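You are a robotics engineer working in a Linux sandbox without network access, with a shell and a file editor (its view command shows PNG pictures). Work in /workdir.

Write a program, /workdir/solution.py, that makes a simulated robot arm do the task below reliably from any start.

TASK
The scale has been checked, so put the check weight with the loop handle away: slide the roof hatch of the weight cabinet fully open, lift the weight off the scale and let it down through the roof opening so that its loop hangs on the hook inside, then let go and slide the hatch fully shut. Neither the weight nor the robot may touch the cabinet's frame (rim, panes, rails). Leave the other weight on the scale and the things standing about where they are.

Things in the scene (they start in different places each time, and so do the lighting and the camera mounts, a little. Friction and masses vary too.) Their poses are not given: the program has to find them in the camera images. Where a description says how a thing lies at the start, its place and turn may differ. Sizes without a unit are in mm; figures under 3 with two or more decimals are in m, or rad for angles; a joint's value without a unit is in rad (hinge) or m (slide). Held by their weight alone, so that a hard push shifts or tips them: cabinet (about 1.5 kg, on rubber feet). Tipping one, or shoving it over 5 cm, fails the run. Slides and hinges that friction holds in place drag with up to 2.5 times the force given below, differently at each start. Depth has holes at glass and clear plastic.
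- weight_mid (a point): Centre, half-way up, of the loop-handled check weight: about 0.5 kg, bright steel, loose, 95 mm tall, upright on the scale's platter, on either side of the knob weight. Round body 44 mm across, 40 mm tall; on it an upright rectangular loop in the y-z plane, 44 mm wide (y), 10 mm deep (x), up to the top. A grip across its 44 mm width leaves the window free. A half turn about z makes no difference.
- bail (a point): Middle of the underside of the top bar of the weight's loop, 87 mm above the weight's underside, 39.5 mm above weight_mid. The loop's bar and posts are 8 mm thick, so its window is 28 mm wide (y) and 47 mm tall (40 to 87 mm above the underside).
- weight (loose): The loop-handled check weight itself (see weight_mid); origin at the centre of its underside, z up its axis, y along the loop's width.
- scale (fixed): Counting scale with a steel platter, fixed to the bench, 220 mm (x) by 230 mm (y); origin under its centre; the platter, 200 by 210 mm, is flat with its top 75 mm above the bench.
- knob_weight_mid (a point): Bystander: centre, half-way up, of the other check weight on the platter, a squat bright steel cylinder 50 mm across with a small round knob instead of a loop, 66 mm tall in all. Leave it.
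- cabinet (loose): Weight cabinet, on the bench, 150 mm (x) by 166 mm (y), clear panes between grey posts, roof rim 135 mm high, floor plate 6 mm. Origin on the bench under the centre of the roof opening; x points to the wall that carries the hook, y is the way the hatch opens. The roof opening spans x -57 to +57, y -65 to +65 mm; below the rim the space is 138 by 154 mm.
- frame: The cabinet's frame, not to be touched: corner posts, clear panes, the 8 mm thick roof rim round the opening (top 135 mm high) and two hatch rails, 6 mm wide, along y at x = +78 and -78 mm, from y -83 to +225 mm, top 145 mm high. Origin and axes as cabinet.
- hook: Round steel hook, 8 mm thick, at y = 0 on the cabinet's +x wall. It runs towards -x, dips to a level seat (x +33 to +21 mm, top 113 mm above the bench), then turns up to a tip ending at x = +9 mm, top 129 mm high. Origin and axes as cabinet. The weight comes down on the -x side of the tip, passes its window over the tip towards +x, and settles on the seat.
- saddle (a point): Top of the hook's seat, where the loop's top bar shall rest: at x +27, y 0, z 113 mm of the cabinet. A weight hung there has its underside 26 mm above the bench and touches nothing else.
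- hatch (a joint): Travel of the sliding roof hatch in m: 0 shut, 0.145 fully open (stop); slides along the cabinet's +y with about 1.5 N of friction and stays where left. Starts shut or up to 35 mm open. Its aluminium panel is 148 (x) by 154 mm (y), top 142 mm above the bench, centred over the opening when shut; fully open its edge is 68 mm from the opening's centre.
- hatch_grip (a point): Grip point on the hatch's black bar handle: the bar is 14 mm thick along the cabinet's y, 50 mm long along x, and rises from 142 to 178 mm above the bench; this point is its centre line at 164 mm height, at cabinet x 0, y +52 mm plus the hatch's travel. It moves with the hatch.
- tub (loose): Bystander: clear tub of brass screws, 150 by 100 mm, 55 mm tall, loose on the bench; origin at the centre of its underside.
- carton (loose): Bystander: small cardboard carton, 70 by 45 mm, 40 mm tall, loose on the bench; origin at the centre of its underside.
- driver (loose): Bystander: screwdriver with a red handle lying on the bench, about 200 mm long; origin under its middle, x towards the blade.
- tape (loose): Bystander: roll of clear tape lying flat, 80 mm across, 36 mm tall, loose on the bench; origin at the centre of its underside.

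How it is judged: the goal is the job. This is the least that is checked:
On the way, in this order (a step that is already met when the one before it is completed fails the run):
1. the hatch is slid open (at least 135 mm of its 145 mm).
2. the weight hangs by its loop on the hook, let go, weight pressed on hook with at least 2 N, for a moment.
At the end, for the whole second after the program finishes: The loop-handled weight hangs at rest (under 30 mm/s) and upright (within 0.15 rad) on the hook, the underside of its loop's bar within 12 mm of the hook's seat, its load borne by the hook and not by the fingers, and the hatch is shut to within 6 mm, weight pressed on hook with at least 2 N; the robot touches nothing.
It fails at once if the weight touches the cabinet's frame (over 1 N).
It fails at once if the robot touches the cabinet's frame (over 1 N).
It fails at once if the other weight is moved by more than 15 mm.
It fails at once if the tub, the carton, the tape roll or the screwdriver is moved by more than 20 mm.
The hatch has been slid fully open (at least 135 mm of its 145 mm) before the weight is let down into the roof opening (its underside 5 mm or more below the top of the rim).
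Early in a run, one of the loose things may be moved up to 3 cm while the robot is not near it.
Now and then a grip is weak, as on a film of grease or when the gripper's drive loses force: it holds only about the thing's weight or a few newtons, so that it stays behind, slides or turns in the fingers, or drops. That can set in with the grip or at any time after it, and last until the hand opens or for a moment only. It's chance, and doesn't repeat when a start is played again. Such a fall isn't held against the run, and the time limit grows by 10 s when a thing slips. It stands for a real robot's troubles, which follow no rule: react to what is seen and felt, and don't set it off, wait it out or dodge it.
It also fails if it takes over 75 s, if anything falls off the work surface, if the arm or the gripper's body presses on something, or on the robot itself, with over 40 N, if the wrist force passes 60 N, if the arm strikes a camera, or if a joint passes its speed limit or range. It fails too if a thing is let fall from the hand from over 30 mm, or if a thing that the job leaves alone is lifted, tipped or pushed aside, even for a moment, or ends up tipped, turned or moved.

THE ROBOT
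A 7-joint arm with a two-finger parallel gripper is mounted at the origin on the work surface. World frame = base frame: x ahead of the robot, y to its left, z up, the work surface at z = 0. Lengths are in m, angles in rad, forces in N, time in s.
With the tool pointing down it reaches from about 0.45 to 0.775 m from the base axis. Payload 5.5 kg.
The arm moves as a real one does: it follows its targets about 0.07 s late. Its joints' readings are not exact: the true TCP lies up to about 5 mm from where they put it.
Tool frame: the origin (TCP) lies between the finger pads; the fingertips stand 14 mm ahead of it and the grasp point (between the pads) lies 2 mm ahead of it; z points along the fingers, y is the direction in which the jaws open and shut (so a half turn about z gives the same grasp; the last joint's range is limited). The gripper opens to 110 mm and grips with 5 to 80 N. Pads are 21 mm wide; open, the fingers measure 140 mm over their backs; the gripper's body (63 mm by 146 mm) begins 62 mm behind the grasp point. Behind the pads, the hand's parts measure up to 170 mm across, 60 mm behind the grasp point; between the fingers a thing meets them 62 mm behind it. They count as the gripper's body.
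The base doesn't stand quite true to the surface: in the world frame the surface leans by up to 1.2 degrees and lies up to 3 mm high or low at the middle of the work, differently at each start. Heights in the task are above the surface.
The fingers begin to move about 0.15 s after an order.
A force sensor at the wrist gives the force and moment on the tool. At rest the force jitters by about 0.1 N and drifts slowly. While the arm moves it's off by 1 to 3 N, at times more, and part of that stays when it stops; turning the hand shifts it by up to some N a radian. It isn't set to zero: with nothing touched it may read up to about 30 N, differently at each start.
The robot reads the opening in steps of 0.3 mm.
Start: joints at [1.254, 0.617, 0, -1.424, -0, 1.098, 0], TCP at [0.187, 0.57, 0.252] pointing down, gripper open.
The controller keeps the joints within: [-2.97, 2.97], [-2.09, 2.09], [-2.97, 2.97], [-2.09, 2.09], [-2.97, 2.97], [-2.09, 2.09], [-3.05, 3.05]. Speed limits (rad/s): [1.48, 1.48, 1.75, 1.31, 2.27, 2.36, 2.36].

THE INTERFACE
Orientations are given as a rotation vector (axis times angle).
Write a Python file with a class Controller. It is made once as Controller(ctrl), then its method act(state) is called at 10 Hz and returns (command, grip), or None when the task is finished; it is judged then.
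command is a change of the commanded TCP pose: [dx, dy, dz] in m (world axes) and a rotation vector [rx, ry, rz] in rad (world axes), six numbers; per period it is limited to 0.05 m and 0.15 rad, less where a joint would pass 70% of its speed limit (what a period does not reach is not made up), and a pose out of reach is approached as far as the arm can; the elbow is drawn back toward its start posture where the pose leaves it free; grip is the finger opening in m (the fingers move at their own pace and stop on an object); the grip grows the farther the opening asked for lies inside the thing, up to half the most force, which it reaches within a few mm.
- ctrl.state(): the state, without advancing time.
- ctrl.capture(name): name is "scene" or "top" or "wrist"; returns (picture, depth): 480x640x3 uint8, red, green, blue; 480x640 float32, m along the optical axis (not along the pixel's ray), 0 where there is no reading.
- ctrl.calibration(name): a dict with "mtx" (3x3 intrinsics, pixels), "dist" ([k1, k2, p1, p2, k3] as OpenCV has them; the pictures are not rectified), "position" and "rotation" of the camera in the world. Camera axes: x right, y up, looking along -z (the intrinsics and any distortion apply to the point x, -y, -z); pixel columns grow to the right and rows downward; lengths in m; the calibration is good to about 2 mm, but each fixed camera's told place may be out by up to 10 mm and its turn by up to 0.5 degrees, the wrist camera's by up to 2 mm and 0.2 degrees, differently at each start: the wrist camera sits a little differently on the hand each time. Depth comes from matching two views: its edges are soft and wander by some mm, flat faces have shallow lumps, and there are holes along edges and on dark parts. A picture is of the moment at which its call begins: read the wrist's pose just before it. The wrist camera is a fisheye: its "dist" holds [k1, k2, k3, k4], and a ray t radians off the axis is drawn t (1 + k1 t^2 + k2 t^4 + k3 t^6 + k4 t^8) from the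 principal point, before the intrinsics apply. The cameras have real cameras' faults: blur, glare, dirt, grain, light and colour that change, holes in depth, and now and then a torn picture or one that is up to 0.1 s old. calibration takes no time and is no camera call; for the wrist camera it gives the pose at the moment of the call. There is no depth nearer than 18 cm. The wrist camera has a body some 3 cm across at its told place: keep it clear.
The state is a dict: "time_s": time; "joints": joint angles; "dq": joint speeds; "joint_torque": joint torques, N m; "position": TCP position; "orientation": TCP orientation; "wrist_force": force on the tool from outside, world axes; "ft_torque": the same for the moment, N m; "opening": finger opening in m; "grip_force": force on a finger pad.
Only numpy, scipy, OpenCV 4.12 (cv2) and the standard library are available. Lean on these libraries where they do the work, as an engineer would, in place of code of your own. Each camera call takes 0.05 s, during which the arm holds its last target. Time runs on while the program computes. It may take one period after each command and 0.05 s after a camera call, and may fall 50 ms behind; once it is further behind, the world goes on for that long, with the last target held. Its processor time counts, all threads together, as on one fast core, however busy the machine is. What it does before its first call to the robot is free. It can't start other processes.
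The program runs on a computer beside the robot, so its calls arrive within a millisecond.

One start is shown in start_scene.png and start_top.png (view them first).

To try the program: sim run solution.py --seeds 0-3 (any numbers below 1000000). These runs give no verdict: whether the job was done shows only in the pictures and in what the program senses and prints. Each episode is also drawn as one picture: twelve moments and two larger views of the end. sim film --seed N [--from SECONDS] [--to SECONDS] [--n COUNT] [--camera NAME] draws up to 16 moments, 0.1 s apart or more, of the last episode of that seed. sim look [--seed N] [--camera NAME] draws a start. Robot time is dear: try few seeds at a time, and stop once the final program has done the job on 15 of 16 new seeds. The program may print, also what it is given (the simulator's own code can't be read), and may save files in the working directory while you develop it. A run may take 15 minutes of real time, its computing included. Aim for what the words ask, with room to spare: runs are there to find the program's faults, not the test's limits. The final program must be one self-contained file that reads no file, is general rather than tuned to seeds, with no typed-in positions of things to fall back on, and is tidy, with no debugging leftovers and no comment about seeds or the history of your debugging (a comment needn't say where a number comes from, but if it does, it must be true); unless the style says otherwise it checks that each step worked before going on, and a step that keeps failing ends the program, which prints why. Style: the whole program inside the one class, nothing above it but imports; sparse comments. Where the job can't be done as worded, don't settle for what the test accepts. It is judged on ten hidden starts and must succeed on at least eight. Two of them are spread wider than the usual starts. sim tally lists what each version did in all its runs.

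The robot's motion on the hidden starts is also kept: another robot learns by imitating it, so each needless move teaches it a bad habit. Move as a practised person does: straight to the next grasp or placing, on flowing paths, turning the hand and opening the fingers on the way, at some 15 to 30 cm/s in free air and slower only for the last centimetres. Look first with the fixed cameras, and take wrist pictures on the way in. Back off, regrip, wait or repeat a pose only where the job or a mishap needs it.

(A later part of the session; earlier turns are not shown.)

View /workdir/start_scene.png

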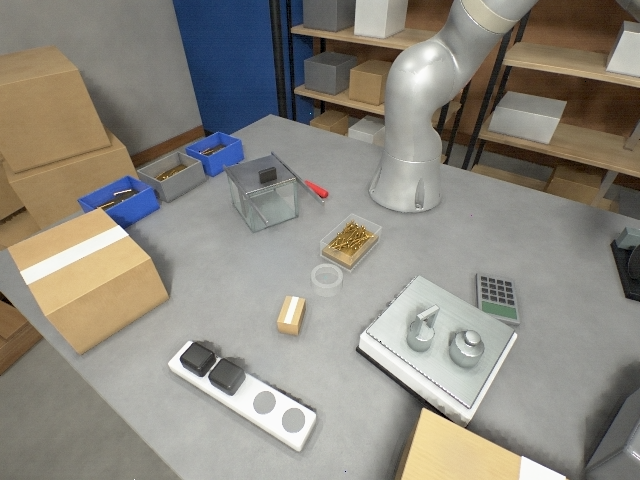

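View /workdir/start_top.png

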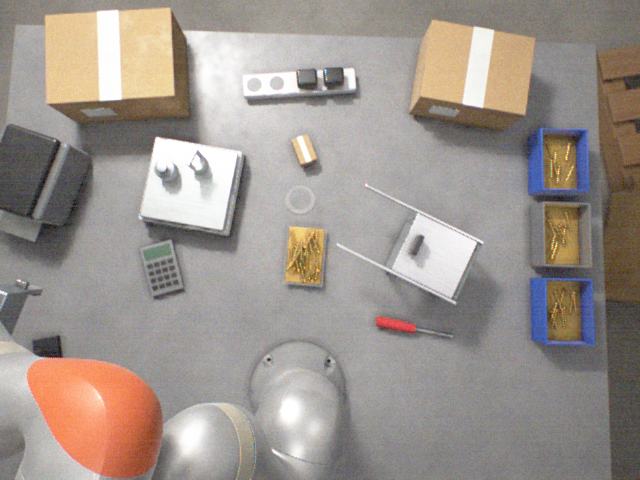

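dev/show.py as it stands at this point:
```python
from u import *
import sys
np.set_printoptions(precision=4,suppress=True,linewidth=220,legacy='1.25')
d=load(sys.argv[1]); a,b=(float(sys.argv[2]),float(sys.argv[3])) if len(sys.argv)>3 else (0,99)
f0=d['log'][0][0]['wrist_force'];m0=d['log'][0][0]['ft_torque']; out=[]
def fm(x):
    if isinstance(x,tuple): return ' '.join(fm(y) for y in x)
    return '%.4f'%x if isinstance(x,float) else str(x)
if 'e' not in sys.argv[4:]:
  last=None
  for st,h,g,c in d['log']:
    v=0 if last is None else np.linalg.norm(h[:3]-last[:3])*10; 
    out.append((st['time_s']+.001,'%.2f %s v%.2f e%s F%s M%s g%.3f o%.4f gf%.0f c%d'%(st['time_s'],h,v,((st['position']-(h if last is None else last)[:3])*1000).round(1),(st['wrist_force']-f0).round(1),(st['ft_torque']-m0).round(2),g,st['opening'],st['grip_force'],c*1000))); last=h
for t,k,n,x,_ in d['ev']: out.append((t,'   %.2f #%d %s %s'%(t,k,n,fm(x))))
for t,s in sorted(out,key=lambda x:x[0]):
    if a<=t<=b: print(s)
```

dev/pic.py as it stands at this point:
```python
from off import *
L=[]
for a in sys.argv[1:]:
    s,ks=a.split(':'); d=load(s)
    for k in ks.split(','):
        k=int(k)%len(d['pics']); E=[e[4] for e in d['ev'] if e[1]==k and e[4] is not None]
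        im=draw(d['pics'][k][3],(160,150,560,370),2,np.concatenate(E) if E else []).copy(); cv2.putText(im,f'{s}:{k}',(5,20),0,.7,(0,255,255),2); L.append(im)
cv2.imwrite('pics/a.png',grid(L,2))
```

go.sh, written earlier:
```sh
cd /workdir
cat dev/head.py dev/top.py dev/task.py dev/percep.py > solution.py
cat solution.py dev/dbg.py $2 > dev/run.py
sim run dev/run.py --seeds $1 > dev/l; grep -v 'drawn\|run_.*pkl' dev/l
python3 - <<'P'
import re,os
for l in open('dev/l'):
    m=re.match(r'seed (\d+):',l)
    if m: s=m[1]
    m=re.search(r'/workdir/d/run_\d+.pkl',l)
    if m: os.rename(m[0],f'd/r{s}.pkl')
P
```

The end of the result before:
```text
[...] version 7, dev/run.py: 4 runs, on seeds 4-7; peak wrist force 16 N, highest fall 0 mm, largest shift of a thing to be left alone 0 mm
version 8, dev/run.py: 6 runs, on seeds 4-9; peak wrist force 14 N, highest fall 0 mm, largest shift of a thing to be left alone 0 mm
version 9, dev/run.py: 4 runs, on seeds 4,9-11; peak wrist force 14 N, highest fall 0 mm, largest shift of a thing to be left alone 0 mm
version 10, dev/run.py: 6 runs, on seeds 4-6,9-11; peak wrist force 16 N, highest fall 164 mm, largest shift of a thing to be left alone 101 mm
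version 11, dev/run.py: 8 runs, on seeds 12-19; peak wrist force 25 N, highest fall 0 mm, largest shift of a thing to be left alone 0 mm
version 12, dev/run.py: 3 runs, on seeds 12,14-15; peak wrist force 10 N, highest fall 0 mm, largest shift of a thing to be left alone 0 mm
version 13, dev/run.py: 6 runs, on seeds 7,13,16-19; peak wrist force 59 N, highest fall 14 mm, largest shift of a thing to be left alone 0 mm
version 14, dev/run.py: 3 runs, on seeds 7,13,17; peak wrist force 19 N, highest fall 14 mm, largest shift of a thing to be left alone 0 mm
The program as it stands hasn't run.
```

```bash
cd /workdir && awk 'length>120{print FILENAME": "FNR": "length}' solution.py; bash dev/go.sh 20-23; python3 dev/sum.py 20 21 22 23; cat dev/l | grep drawn
```

```text
solution.py: 179: 121
solution.py: 190: 121
solution.py: 306: 122
seed 20: ran (24.25 s)
  peaks (forces smoothed over 0.04 s; joint_speed as a share of its limit): {'wrist_N': 8.82, 'joint_speed': 0.53}
  printed:
seed 21: ran (22.85 s)
  peaks (forces smoothed over 0.04 s; joint_speed as a share of its limit): {'wrist_N': 9.9, 'joint_speed': 0.38}
  printed:
seed 22: ran (23.85 s)
  peaks (forces smoothed over 0.04 s; joint_speed as a share of its limit): {'wrist_N': 9.07, 'joint_speed': 0.48}
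  printed:
seed 23: ran (30.8 s)
  peaks (forces smoothed over 0.04 s; joint_speed as a share of its limit): {'wrist_N': 10.02, 'joint_speed': 0.43}
  printed:
    The weight is sliding in the fingers.
4 run
== seed 20 T 22.9 pics 23 maxcpu 143
 cab 3.5:0.63/2.5 3.8:0.81/1.1 4.0:0.78/-0.4 4.7:0.74/0.3 5.3:0.75/-0.1 6.7:0.67/143.8 14.2:0.66/143.8 14.3:0.74/143.5 14.6:0.71/143.6 19.4:0.73/143.8 20.6:0.67/144.0 22.0:0.69/0.4
 inn 1? 1 0 1 0 1 1? 0 0 2 1 0 3 1 0
 wgt 0.10 0.33 0.56 0.49  held 0.46 0.53 0.58 0.62 0.60 0.58 0.53 {(0.9, 0.5, -0.0, 0.0)}
 contact 0.2 dFz 9.7 dF [-2.1  1.3  6.8] cab drift [-0.8 -0.4 -0.1 -2. ]
 gf min 40 max lag 2.2
 survey [0.8, 0.15]
 q4max 1.893
== seed 21 T 21.4 pics 23 maxcpu 160
 cab 3.0:0.39/7.8 3.3:0.47/6.0 3.6:0.78/6.4 4.2:0.58/7.8 4.8:0.52/6.9 6.2:0.54/142.6 12.8:0.54/142.0 12.9:0.67/143.0 13.2:0.63/142.5 17.9:0.53/143.2 19.2:0.53/142.8 20.6:0.50/0.2
 inn 4? 1 0 1 0 1 0? 1 0 0 2 1 0 4 0 0
 wgt 0.36 0.58 0.69 0.59  held 0.53 0.63 0.61 0.55 0.50 0.38 0.38 {(-1.3, 0.7, -0.0, 0.0)}
 contact -0.5 dFz 12.5 dF [-1.5  1.2 10.2] cab drift [-0.5  0.7  0.2  0.7]
 gf min 40 max lag 2.1
 survey [0.74, 0.12]
 q4max 1.815
== seed 22 T 22.4 pics 23 maxcpu 146
 cab 3.5:0.53/1.7 3.7:0.60/2.5 4.0:0.80/3.5 4.6:0.70/3.5 5.2:0.46/3.1 6.6:0.51/144.2 13.8:0.64/143.2 14.0:0.70/143.4 14.2:0.74/143.9 18.9:0.56/145.3 20.2:0.58/144.5 21.6:0.76/0.4
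 inn 1? 0? 0 0 0 1 1? 0 0 1 0 0 3 1 0
 wgt 0.19 0.42 0.59 0.54  held 0.56 0.63 0.64 0.60 0.57 0.58 0.58 {(1.1, 0.3, -0.0, 0.0)}
 contact 0.5 dFz 10.9 dF [-1.   1.   7.8] cab drift [-0.8 -0.1 -0.1 -1. ]
 gf min 40 max lag 1.9
 survey [0.79, 0.13]
 q4max 1.942
== seed 23 T 29.4 pics 32 maxcpu 173
 cab 3.4:0.70/27.6 3.7:0.74/23.7 4.0:0.74/23.9 4.6:0.79/24.0 5.2:0.78/23.5 6.4:0.74/144.2 20.6:0.57/144.2 20.9:0.69/144.1 21.1:0.70/144.1 25.9:0.61/144.2 27.2:0.75/144.6 28.6:0.72/0.3
 inn 2? 1 0 0 0 1 1? 1 0 0? 1 1 1 3 1 0 5 1 0
 wgt 0.37 0.53 0.58 0.56 0.64 0.53 0.56 0.56  held 0.36 0.41 0.41 0.40 0.43 0.42 0.51 0.48 0.51 0.40 0.28 {(1.7, 0.3, -0.0, 0.0), (0.9, 0.6, -0.0, 0.0), (0.9, 0.6, -10.3, 126.2)}
 contact 0.2 dFz 7.0 dF [-0.5  0.4  4.2] cab drift [-0.6 -0.1  0.  -0.9]
 gf min 0 max lag 1.8
 survey [0.81, 0.13]
 q4max 1.892
seed 20 drawn, picture: /workdir/pics/film_65_20.png
seed 21 drawn, picture: /workdir/pics/film_65_21.png
seed 22 drawn, picture: /workdir/pics/film_65_22.png
seed 23 drawn, picture: /workdir/pics/film_65_23.png
```

```bash
cd /workdir && python3 dev/show.py 23 9 19 | cut -c1-200; python3 dev/pic.py 20:19,20 21:19,20 22:19,20 23:28,29
```

View /workdir/pics/film_65_23.png

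View /workdir/pics/a.png

```text
   9.10 #10 fit_weight 0.5593 [ 0.5314  0.1711  0.0772 -0.7813] 0.0000
   9.10 #10 fuse [ 0.5311  0.1716  0.0787 -0.7813] [ 0.5311  0.172   0.0793 -0.7766] True
9.10 [ 0.5301  0.1731  0.2023 -0.7701] v0.15 e[ 0.2 -0.1 11.4] F[ 0.3 -1.   3.2] M[ 0.03 -0.11 -0.66] g0.070 o0.0701 gf0 c84
9.25 [ 0.5302  0.1729  0.1895 -0.774 ] v0.13 e[0.1 0.3 9.5] F[0.4 0.2 1.2] M[ 0.05 -0.12 -0.66] g0.070 o0.0701 gf0 c2
9.35 [ 0.5303  0.1728  0.1785 -0.7755] v0.11 e[-0.   0.1  8.6] F[-0.7 -0.2  0.2] M[ 0.03 -0.09 -0.66] g0.070 o0.0701 gf0 c4
9.45 [ 0.5304  0.1727  0.1692 -0.7762] v0.09 e[-0.   0.1  7.3] F[ 0.  -0.7 -0.3] M[ 0.03 -0.09 -0.65] g0.070 o0.0701 gf0 c4
9.55 [ 0.5304  0.1726  0.1612 -0.7764] v0.08 e[-0.   0.1  6.2] F[-0.7 -0.4 -0.5] M[ 0.02 -0.09 -0.66] g0.070 o0.0701 gf0 c5
9.65 [ 0.5305  0.1726  0.1569 -0.7765] v0.04 e[-0.1  0.1  5.3] F[-1.2 -0.4 -0.4] M[ 0.03 -0.1  -0.67] g0.070 o0.0701 gf0 c2
9.75 [ 0.5305  0.1726  0.1563 -0.7766] v0.01 e[-0.1  0.   2.9] F[-0.6 -0.1 -0.2] M[ 0.04 -0.08 -0.67] g0.070 o0.0701 gf0 c1
9.85 [ 0.5305  0.1726  0.1563 -0.7766] v0.00 e[-0.1 -0.   0.4] F[-0.7 -0.4 -0.5] M[ 0.03 -0.09 -0.66] g0.034 o0.0701 gf0 c0
9.95 [ 0.5305  0.1726  0.1563 -0.7766] v0.00 e[-0. -0. -0.] F[-0.8 -0.5 -0.2] M[ 0.03 -0.1  -0.66] g0.034 o0.0701 gf0 c0
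10.05 [ 0.5305  0.1726  0.1563 -0.7766] v0.00 e[-0.  0. -0.] F[-0.7 -0.7 -0. ] M[ 0.03 -0.09 -0.65] g0.034 o0.0610 gf0 c0
   10.15 #11 fit_weight 0.3627 [ 0.5322  0.1715  0.0756 -0.7766] 0.0000
   10.15 #11 see_held {'x': 0.0008666666666666464, 'y': 0.0005999999999999967, 'z': -0.0, 'pitch': 0.0, 'slid': 0.0, 'seen': True}
10.15 [ 0.5304  0.1726  0.1593 -0.7766] v0.03 e[-0. -0. -0.] F[-1.4 -0.5 -0.7] M[ 0.08 -0.13 -0.66] g0.034 o0.0437 gf40 c48
10.30 [ 0.5304  0.1727  0.1678 -0.7766] v0.09 e[-0.2 -0.1 -2.1] F[-0.9 -0.8 -6.4] M[ 0.04 -0.07 -0.65] g0.034 o0.0437 gf40 c2
10.40 [ 0.5303  0.1728  0.1818 -0.7766] v0.14 e[-0.2 -0.1 -5.8] F[-0.5 -0.2 -6.8] M[ 0.05 -0.09 -0.66] g0.034 o0.0437 gf40 c1
10.50 [ 0.5301  0.1729  0.201  -0.7766] v0.19 e[-0.2 -0.1 -9.4] F[-0.8 -0.  -6.2] M[ 0.04 -0.09 -0.66] g0.034 o0.0437 gf40 c2
10.60 [ 0.5299  0.1731  0.2218 -0.7766] v0.21 e[ -0.1  -0.2 -12.9] F[ 0.1 -0.5 -6.9] M[ 0.05 -0.09 -0.66] g0.034 o0.0437 gf40 c1
10.70 [ 0.5298  0.1733  0.2432 -0.7766] v0.21 e[  0.   -0.1 -14. ] F[-1.  -0.5 -5. ] M[ 0.04 -0.11 -0.66] g0.034 o0.0437 gf40 c2
10.80 [ 0.5296  0.1734  0.2606 -0.7766] v0.17 e[  0.1  -0.1 -14.3] F[-0.6  0.3 -7. ] M[ 0.06 -0.12 -0.65] g0.034 o0.0437 gf40 c0
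   10.90 #12 fit_weight 0.4105 [ 0.5315  0.1714  0.1576 -0.7765] 0.1262
   10.90 #12 see_held {'x': 0.0008666666666666464, 'y': 0.0005999999999999967, 'z': -0.010300000000000004, 'pitch': 0.1261904761904762, 'slid': 0.010300000000000004, 'seen': True}
10.90 [ 0.5293  0.1708  0.2791 -0.7734] v0.19 e[  0.1  -0.1 -11.8] F[-0.5  0.1 -5.1] M[ 0.04 -0.12 -0.66] g0.034 o0.0437 gf40 c61
11.05 [ 0.5295  0.1726  0.2661 -0.7756] v0.13 e[  0.    1.7 -12. ] F[-1.4  0.2 -9. ] M[ 0.1  -0.05 -0.65] g0.034 o0.0437 gf40 c1
11.15 [ 0.5296  0.1727  0.2631 -0.7757] v0.03 e[ 0.4 -1.   7.9] F[-0.1 -1.4  0.4] M[-0.03 -0.19 -0.65] g0.034 o0.0437 gf40 c3
   11.25 #13 fit_weight 0.4058 [ 0.5312  0.1705  0.1716 -0.7756] 0.1370
   11.25 #13 see_held {'x': 0.0008666666666666464, 'y': 0.0005999999999999967, 'z': -0.010300000000000004, 'pitch': 0.1261904761904762, 'slid': 0.010300000000000004, 'seen': True}
11.25 [ 0.5296  0.1727  0.2546 -0.7758] v0.09 e[-0.2 -0.1  2.2] F[-1.  -0.2 -6.5] M[ 0.05 -0.03 -0.66] g0.034 o0.0437 gf40 c53
11.40 [ 0.5297  0.1728  0.2428 -0.776 ] v0.12 e[-0.  -0.   5.3] F[-0.3  0.1 -4. ] M[ 0.04 -0.12 -0.66] g0.034 o0.0437 gf40 c1
11.50 [ 0.5298  0.1728  0.2314 -0.7761] v0.11 e[-0.1 -0.   7.6] F[-0.2 -0.9 -4. ] M[ 0.04 -0.1  -0.64] g0.034 o0.0437 gf40 c2
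11.60 [ 0.5299  0.1728  0.2205 -0.7763] v0.11 e[-0.1 -0.1  7.4] F[-0.4 -1.3 -5.2] M[ 0.04 -0.1  -0.65] g0.034 o0.0437 gf40 c2
   11.70 #14 fit_weight 0.3969 [ 0.5316  0.1711  0.1339 -0.7762] 0.1424
   11.70 #14 see_held {'x': 0.0008666666666666464, 'y': 0.0005999999999999967, 'z': -0.010300000000000004, 'pitch': 0.1261904761904762, 'slid': 0.010300000000000004, 'seen': True}
11.70 [ 0.53    0.1728  0.2103 -0.7764] v0.10 e[-0.2 -0.1  7. ] F[-0.5 -0.  -5.6] M[ 0.04 -0.1  -0.65] g0.034 o0.0437 gf40 c35
11.85 [ 0.5301  0.1728  0.2011 -0.7764] v0.09 e[-0.1 -0.   6.3] F[ 0.1 -0.6 -3.5] M[ 0.05 -0.13 -0.65] g0.034 o0.0437 gf40 c0
11.95 [ 0.5302  0.1728  0.1928 -0.7765] v0.08 e[-0.2 -0.   6. ] F[-0.8 -0.6 -5.6] M[ 0.03 -0.09 -0.66] g0.034 o0.0437 gf40 c0
12.05 [ 0.5302  0.1728  0.1856 -0.7765] v0.07 e[-0.2 -0.   5.3] F[-0.9 -0.1 -6.1] M[ 0.04 -0.1  -0.65] g0.034 o0.0437 gf40 c0
12.15 [ 0.5303  0.1728  0.1795 -0.7766] v0.06 e[-0.2 -0.   4.6] F[-1.1 -0.5 -5.8] M[ 0.04 -0.1  -0.66] g0.034 o0.0437 gf40 c1
12.25 [ 0.5303  0.1727  0.1745 -0.7766] v0.05 e[-0.2 -0.   3.8] F[-1.1 -0.3 -5.4] M[ 0.05 -0.1  -0.66] g0.034 o0.0437 gf40 c1
12.35 [ 0.5303  0.1727  0.1716 -0.7766] v0.03 e[-0.2 -0.   3.1] F[-0.7 -0.5 -5.6] M[ 0.04 -0.09 -0.66] g0.034 o0.0437 gf40 c0
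12.45 [ 0.5303  0.1727  0.171  -0.7766] v0.01 e[-0.2 -0.   1.8] F[-0.5 -0.7 -5.4] M[ 0.04 -0.08 -0.65] g0.034 o0.0437 gf40 c0
12.55 [ 0.5303  0.1727  0.1704 -0.7766] v0.01 e[-0.2 -0.1  0.2] F[-0.2 -0.6 -6. ] M[ 0.05 -0.1  -0.65] g0.034 o0.0437 gf40 c0
12.65 [ 0.5304  0.1727  0.1698 -0.7766] v0.01 e[-0.2 -0.   0.2] F[ 0.  -0.6 -5.7] M[ 0.05 -0.1  -0.65] g0.034 o0.0437 gf40 c0
12.75 [ 0.5304  0.1727  0.1692 -0.7766] v0.01 e[-0.1 -0.   0.2] F[-0.6 -0.3 -5.4] M[ 0.03 -0.1  -0.66] g0.034 o0.0437 gf40 c0
12.85 [ 0.5304  0.1727  0.1686 -0.7766] v0.01 e[-0.1 -0.   0.2] F[-0.5 -0.3 -5.7] M[ 0.05 -0.1  -0.65] g0.034 o0.0437 gf40 c0
12.95 [ 0.5304  0.1727  0.168  -0.7766] v0.01 e[-0.1 -0.   0.2] F[-0.6 -0.4 -5.7] M[ 0.04 -0.1  -0.65] g0.034 o0.0437 gf40 c0
13.05 [ 0.5304  0.1727  0.1674 -0.7766] v0.01 e[-0.2 -0.1  0.2] F[-0.8 -0.2 -5.8] M[ 0.05 -0.09 -0.65] g0.034 o0.0437 gf40 c0
13.15 [ 0.5304  0.1727  0.1668 -0.7766] v0.01 e[-0.1 -0.   0.2] F[-0.8 -0.3 -5.5] M[ 0.04 -0.1  -0.66] g0.034 o0.0437 gf40 c0
13.25 [ 0.5304  0.1727  0.1662 -0.7766] v0.01 e[-0.2 -0.   0.2] F[-0.7 -0.5 -5.4] M[ 0.05 -0.1  -0.65] g0.034 o0.0437 gf40 c0
13.35 [ 0.5304  0.1727  0.1656 -0.7766] v0.01 e[-0.1 -0.   0.2] F[-0.7 -0.5 -5.3] M[ 0.04 -0.1  -0.66] g0.034 o0.0437 gf40 c0
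13.45 [ 0.5304  0.1727  0.165  -0.7766] v0.01 e[-0.1 -0.   0.2] F[-0.9 -0.7 -5.7] M[ 0.04 -0.1  -0.66] g0.034 o0.0437 gf40 c1
13.55 [ 0.5304  0.1727  0.1644 -0.7766] v0.01 e[-0.1 -0.   0.2] F[-0.6 -0.7 -5.6] M[ 0.05 -0.1  -0.66] g0.034 o0.0437 gf40 c0
13.65 [ 0.5304  0.1726  0.1638 -0.7766] v0.01 e[-0.1 -0.   0.2] F[-0.8 -0.8 -5.9] M[ 0.04 -0.11 -0.66] g0.034 o0.0437 gf40 c0
13.75 [ 0.5304  0.1726  0.1632 -0.7766] v0.01 e[-0.1 -0.   0.2] F[-0.7 -0.7 -6. ] M[ 0.05 -0.11 -0.65] g0.034 o0.0437 gf40 c1
13.85 [ 0.5304  0.1726  0.1626 -0.7766] v0.01 e[-0.1 -0.   0.2] F[-0.5 -0.7 -5.7] M[ 0.05 -0.1  -0.65] g0.034 o0.0437 gf40 c0
13.95 [ 0.5304  0.1726  0.162  -0.7766] v0.01 e[-0.1 -0.   0.2] F[-1.  -1.2 -5.3] M[ 0.05 -0.1  -0.65] g0.034 o0.0437 gf40 c0
14.05 [ 0.5304  0.1726  0.1614 -0.7766] v0.01 e[-0.1 -0.1  0.2] F[-0.9 -0.8 -5.3] M[ 0.05 -0.1  -0.64] g0.034 o0.0437 gf40 c0
14.15 [ 0.5304  0.1726  0.1608 -0.7766] v0.01 e[-0.1 -0.   0.2] F[-0.9 -0.6 -5.5] M[ 0.04 -0.09 -0.65] g0.034 o0.0437 gf40 c0
14.25 [ 0.5304  0.1726  0.1608 -0.7766] v0.00 e[-0.1 -0.   0.2] F[-0.8 -0.7 -5.8] M[ 0.06 -0.11 -0.66] g0.060 o0.0437 gf40 c1
14.35 [ 0.5304  0.1726  0.1608 -0.7766] v0.00 e[-0.2 -0.  -0.2] F[-1.  -0.7 -6. ] M[ 0.05 -0.1  -0.66] g0.060 o0.0437 gf40 c0
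14.45 [ 0.5304  0.1726  0.1608 -0.7766] v0.00 e[-0.1 -0.  -0.1] F[-0.7 -0.3 -0.3] M[ 0.04 -0.1  -0.66] g0.060 o0.0518 gf0 c0
14.55 [ 0.5304  0.1726  0.1638 -0.7766] v0.03 e[-0.  0. -0.] F[-0.9 -0.4 -0.2] M[ 0.04 -0.1  -0.66] g0.060 o0.0590 gf0 c2
14.65 [ 0.5303  0.1727  0.1723 -0.7766] v0.09 e[-0.  -0.  -1.9] F[-0.9 -0.4 -0.4] M[ 0.03 -0.09 -0.66] g0.060 o0.0600 gf0 c2
14.75 [ 0.5302  0.1728  0.1863 -0.7766] v0.14 e[-0.1 -0.1 -5.6] F[-1.2 -0.7 -1.6] M[ 0.04 -0.1  -0.66] g0.060 o0.0600 gf0 c1
14.85 [ 0.5301  0.173   0.2054 -0.7766] v0.19 e[-0.  -0.1 -9.2] F[-0.4 -0.4 -0.5] M[ 0.04 -0.09 -0.65] g0.060 o0.0600 gf0 c0
14.95 [ 0.5299  0.1731  0.2254 -0.7766] v0.20 e[  0.   -0.1 -12.6] F[-0.5 -0.7 -0.8] M[ 0.04 -0.1  -0.66] g0.060 o0.0600 gf0 c0
15.05 [ 0.5298  0.1733  0.2454 -0.7766] v0.20 e[  0.2  -0.1 -13.3] F[-0.7 -1.5 -1. ] M[ 0.04 -0.1  -0.64] g0.060 o0.0600 gf0 c0
15.15 [ 0.5296  0.1735  0.2654 -0.7766] v0.20 e[  0.2  -0.1 -13.2] F[-0.9 -0.4  0.3] M[ 0.04 -0.11 -0.66] g0.060 o0.0600 gf0 c1
15.25 [ 0.5294  0.1736  0.2851 -0.7766] v0.20 e[  0.2  -0.1 -13.2] F[-0.9 -0.3 -0.4] M[ 0.04 -0.12 -0.67] g0.060 o0.0600 gf0 c2
15.35 [ 0.5293  0.1737  0.3007 -0.7766] v0.16 e[  0.2  -0.  -13.1] F[-0.5 -0.6 -0.2] M[ 0.04 -0.11 -0.65] g0.060 o0.0600 gf0 c0
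15.45 [ 0.5292  0.1738  0.3106 -0.7766] v0.10 e[  0.2  -0.  -10.3] F[-1.4 -0.3  0.7] M[ 0.04 -0.1  -0.65] g0.060 o0.0600 gf0 c1
15.55 [ 0.5292  0.1738  0.3143 -0.7766] v0.04 e[ 0.2  0.  -6.6] F[-0.7  0.5  0.7] M[ 0.04 -0.11 -0.67] g0.060 o0.0600 gf0 c0
15.65 [ 0.5292  0.1738  0.3147 -0.7766] v0.00 e[ 0.2  0.  -2.5] F[-0.8 -0.1  0.5] M[ 0.04 -0.1  -0.66] g0.060 o0.0600 gf0 c2
15.75 [ 0.5292  0.1738  0.3147 -0.7766] v0.00 e[ 0.1  0.  -0.3] F[-0.9 -0.4  0.4] M[ 0.05 -0.11 -0.66] g0.110 o0.0600 gf0 c0
15.85 [ 0.5292  0.1738  0.3147 -0.7766] v0.00 e[0. 0. 0.] F[-1.  -0.7 -0.4] M[ 0.04 -0.1  -0.66] g0.110 o0.0600 gf0 c0
   15.95 #15 find_standing [ 0.5293  0.1702  0.0749 -0.7923]
15.95 [ 0.5291  0.1737  0.3117 -0.7779] v0.03 e[0. 0. 0.] F[-0.9 -0.5 -0.4] M[ 0.04 -0.11 -0.67] g0.110 o0.0691 gf0 c173
   16.10 #16 fit_weight 0.6401 [ 0.5306  0.1719  0.0752 -0.7751] 0.0000
   16.10 #16 fuse [ 0.5302  0.1723  0.0788 -0.7751] [ 0.5302  0.1723  0.0788 -0.7757] False
16.10 [ 0.5289  0.1736  0.3032 -0.7784] v0.09 e[0.2 0.1 2. ] F[-0.5 -0.8  0.3] M[ 0.05 -0.1  -0.64] g0.070 o0.1069 gf0 c81
16.25 [ 0.5287  0.1737  0.2892 -0.7779] v0.14 e[0.2 0.1 5.4] F[-0.4 -0.9  0.8] M[ 0.04 -0.11 -0.65] g0.070 o0.1099 gf0 c1
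16.35 [ 0.5287  0.1737  0.2697 -0.7768] v0.20 e[0.3 0.1 9.2] F[-0.1 -0.2  0.7] M[ 0.05 -0.1  -0.65] g0.070 o0.1007 gf0 c2
   16.45 #17 fit_weight 0.5315 [ 0.5294  0.1707  0.0772 -0.7991] 0.0000
   16.45 #17 fuse [ 0.5291  0.1711  0.0786 -0.7991] [ 0.5295  0.1716  0.0787 -0.7897] True
16.45 [ 0.5285  0.1731  0.2464 -0.7845] v0.23 e[ 0.2  0.1 12.8] F[-0.5  0.1  0.7] M[ 0.04 -0.11 -0.65] g0.070 o0.0750 gf0 c64
   16.60 #18 fit_weight 0.5571 [ 0.53    0.1702  0.0777 -0.7929] 0.0000
   16.60 #18 fuse [ 0.5297  0.1705  0.0786 -0.7929] [ 0.5296  0.171   0.0787 -0.7913] True
16.60 [ 0.5285  0.1725  0.2264 -0.7886] v0.20 e[ 0.5  0.5 14.8] F[-0.8  0.5  3.1] M[ 0.05 -0.14 -0.66] g0.070 o0.0701 gf0 c95
   16.75 #19 fit_weight 0.5584 [ 0.5285  0.1712  0.0773 -0.7663] 0.0000
   16.75 #19 fuse [ 0.5282  0.1715  0.0785 -0.7663] [ 0.5289  0.1713  0.0787 -0.7787] True
16.75 [ 0.5282  0.1723  0.2096 -0.7826] v0.17 e[ 0.2  0.4 12.6] F[ 0.4 -0.8  2.2] M[ 0.03 -0.12 -0.64] g0.070 o0.0701 gf0 c83
16.90 [ 0.5281  0.1722  0.1955 -0.7803] v0.14 e[ 0.4  0.2 10.6] F[-1.  -0.   2.1] M[ 0.04 -0.12 -0.67] g0.070 o0.0701 gf0 c0
17.00 [ 0.5281  0.1721  0.1835 -0.7793] v0.12 e[0.1 0.1 9.4] F[-0.9  0.2 -0.5] M[ 0.04 -0.09 -0.65] g0.070 o0.0701 gf0 c0
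17.10 [ 0.5282  0.172   0.1733 -0.7789] v0.10 e[-0.   0.1  7.9] F[-1.3 -0.3  0.3] M[ 0.02 -0.08 -0.67] g0.070 o0.0701 gf0 c3
17.20 [ 0.5282  0.172   0.1646 -0.7788] v0.09 e[0.  0.1 6.8] F[-0.8 -0.7 -0.3] M[ 0.04 -0.09 -0.65] g0.070 o0.0701 gf0 c0
17.30 [ 0.5283  0.1719  0.1576 -0.7787] v0.07 e[-0.1  0.1  5.8] F[-0.8 -0.1 -0. ] M[ 0.04 -0.08 -0.66] g0.070 o0.0701 gf0 c2
17.40 [ 0.5283  0.1719  0.1557 -0.7787] v0.02 e[-0.1  0.   4.7] F[-0.2 -0.7 -0.1] M[ 0.05 -0.09 -0.65] g0.070 o0.0701 gf0 c3
17.50 [ 0.5283  0.1719  0.1557 -0.7787] v0.00 e[-0.1 -0.   1.3] F[-1.  -0.5 -0.9] M[ 0.04 -0.09 -0.67] g0.034 o0.0701 gf0 c0
17.60 [ 0.5283  0.1719  0.1557 -0.7787] v0.00 e[-0.1 -0.  -0. ] F[-0.3 -0.3 -0.1] M[ 0.03 -0.1  -0.65] g0.034 o0.0701 gf0 c1
17.70 [ 0.5283  0.1719  0.1557 -0.7787] v0.00 e[-0.  0. -0.] F[-0.6 -0.2  0.2] M[ 0.03 -0.09 -0.66] g0.034 o0.0610 gf0 c1
   17.80 #20 fit_weight 0.4293 [ 0.5304  0.17    0.075  -0.7787] 0.0000
   17.80 #20 see_held {'x': 0.0017133333333333182, 'y': 0.00031500000000000267, 'z': -0.0, 'pitch': 0.0, 'slid': 0.0, 'seen': True}
17.80 [ 0.5283  0.1719  0.1587 -0.7787] v0.03 e[ 0.  0. -0.] F[-1.2 -0.6 -0.6] M[ 0.09 -0.13 -0.65] g0.034 o0.0437 gf40 c35
17.95 [ 0.5282  0.172   0.1673 -0.7787] v0.09 e[-0.2 -0.1 -2.1] F[-0.7 -0.6 -6. ] M[ 0.04 -0.08 -0.65] g0.034 o0.0437 gf40 c2
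18.05 [ 0.5281  0.1721  0.1813 -0.7787] v0.14 e[-0.2 -0.1 -5.8] F[-0.2 -0.8 -6.5] M[ 0.05 -0.08 -0.65] g0.034 o0.0437 gf40 c0
18.15 [ 0.5279  0.1722  0.2005 -0.7787] v0.19 e[-0.2 -0.1 -9.4] F[-0.5 -0.1 -6.7] M[ 0.05 -0.09 -0.66] g0.034 o0.0437 gf40 c3
18.25 [ 0.5278  0.1724  0.2213 -0.7787] v0.21 e[ -0.1  -0.2 -12.9] F[-0.9 -1.1 -7.2] M[ 0.04 -0.09 -0.66] g0.034 o0.0437 gf40 c1
18.35 [ 0.5276  0.1726  0.2426 -0.7787] v0.21 e[  0.   -0.1 -14. ] F[-1.6 -0.9 -5.6] M[ 0.06 -0.11 -0.65] g0.034 o0.0437 gf40 c1
18.45 [ 0.5275  0.1727  0.2602 -0.7787] v0.18 e[  0.1  -0.1 -14.4] F[-1.7 -0.2 -5.9] M[ 0.06 -0.11 -0.66] g0.034 o0.0437 gf40 c2
   18.55 #21 fit_weight 0.4196 [ 0.5302  0.1705  0.1675 -0.7787] 0.0186
   18.55 #21 see_held {'x': 0.0017133333333333182, 'y': 0.00031500000000000267, 'z': -0.0, 'pitch': 0.0, 'slid': 0.0, 'seen': True}
18.55 [ 0.5272  0.1702  0.2726 -0.7757] v0.13 e[  0.1  -0.1 -11.9] F[-0.3 -0.1 -5.2] M[ 0.05 -0.11 -0.67] g0.034 o0.0437 gf40 c61
18.70 [ 0.5264  0.1609  0.2822 -0.765 ] v0.13 e[ 0.   1.6 -8. ] F[-1.5  0.5 -7. ] M[ 0.1  -0.06 -0.66] g0.034 o0.0437 gf40 c3
18.80 [ 0.5252  0.1438  0.2888 -0.7454] v0.18 e[ 0.4  6.1 -6.6] F[-0.5  0.2 -5.2] M[ 0.19 -0.12 -0.65] g0.034 o0.0437 gf40 c2
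18.90 [ 0.5234  0.1202  0.2919 -0.7184] v0.24 e[ 0.8 11.3 -4.6] F[-0.3  0.8 -4.6] M[ 0.2  -0.11 -0.65] g0.034 o0.0437 gf40 c4
```

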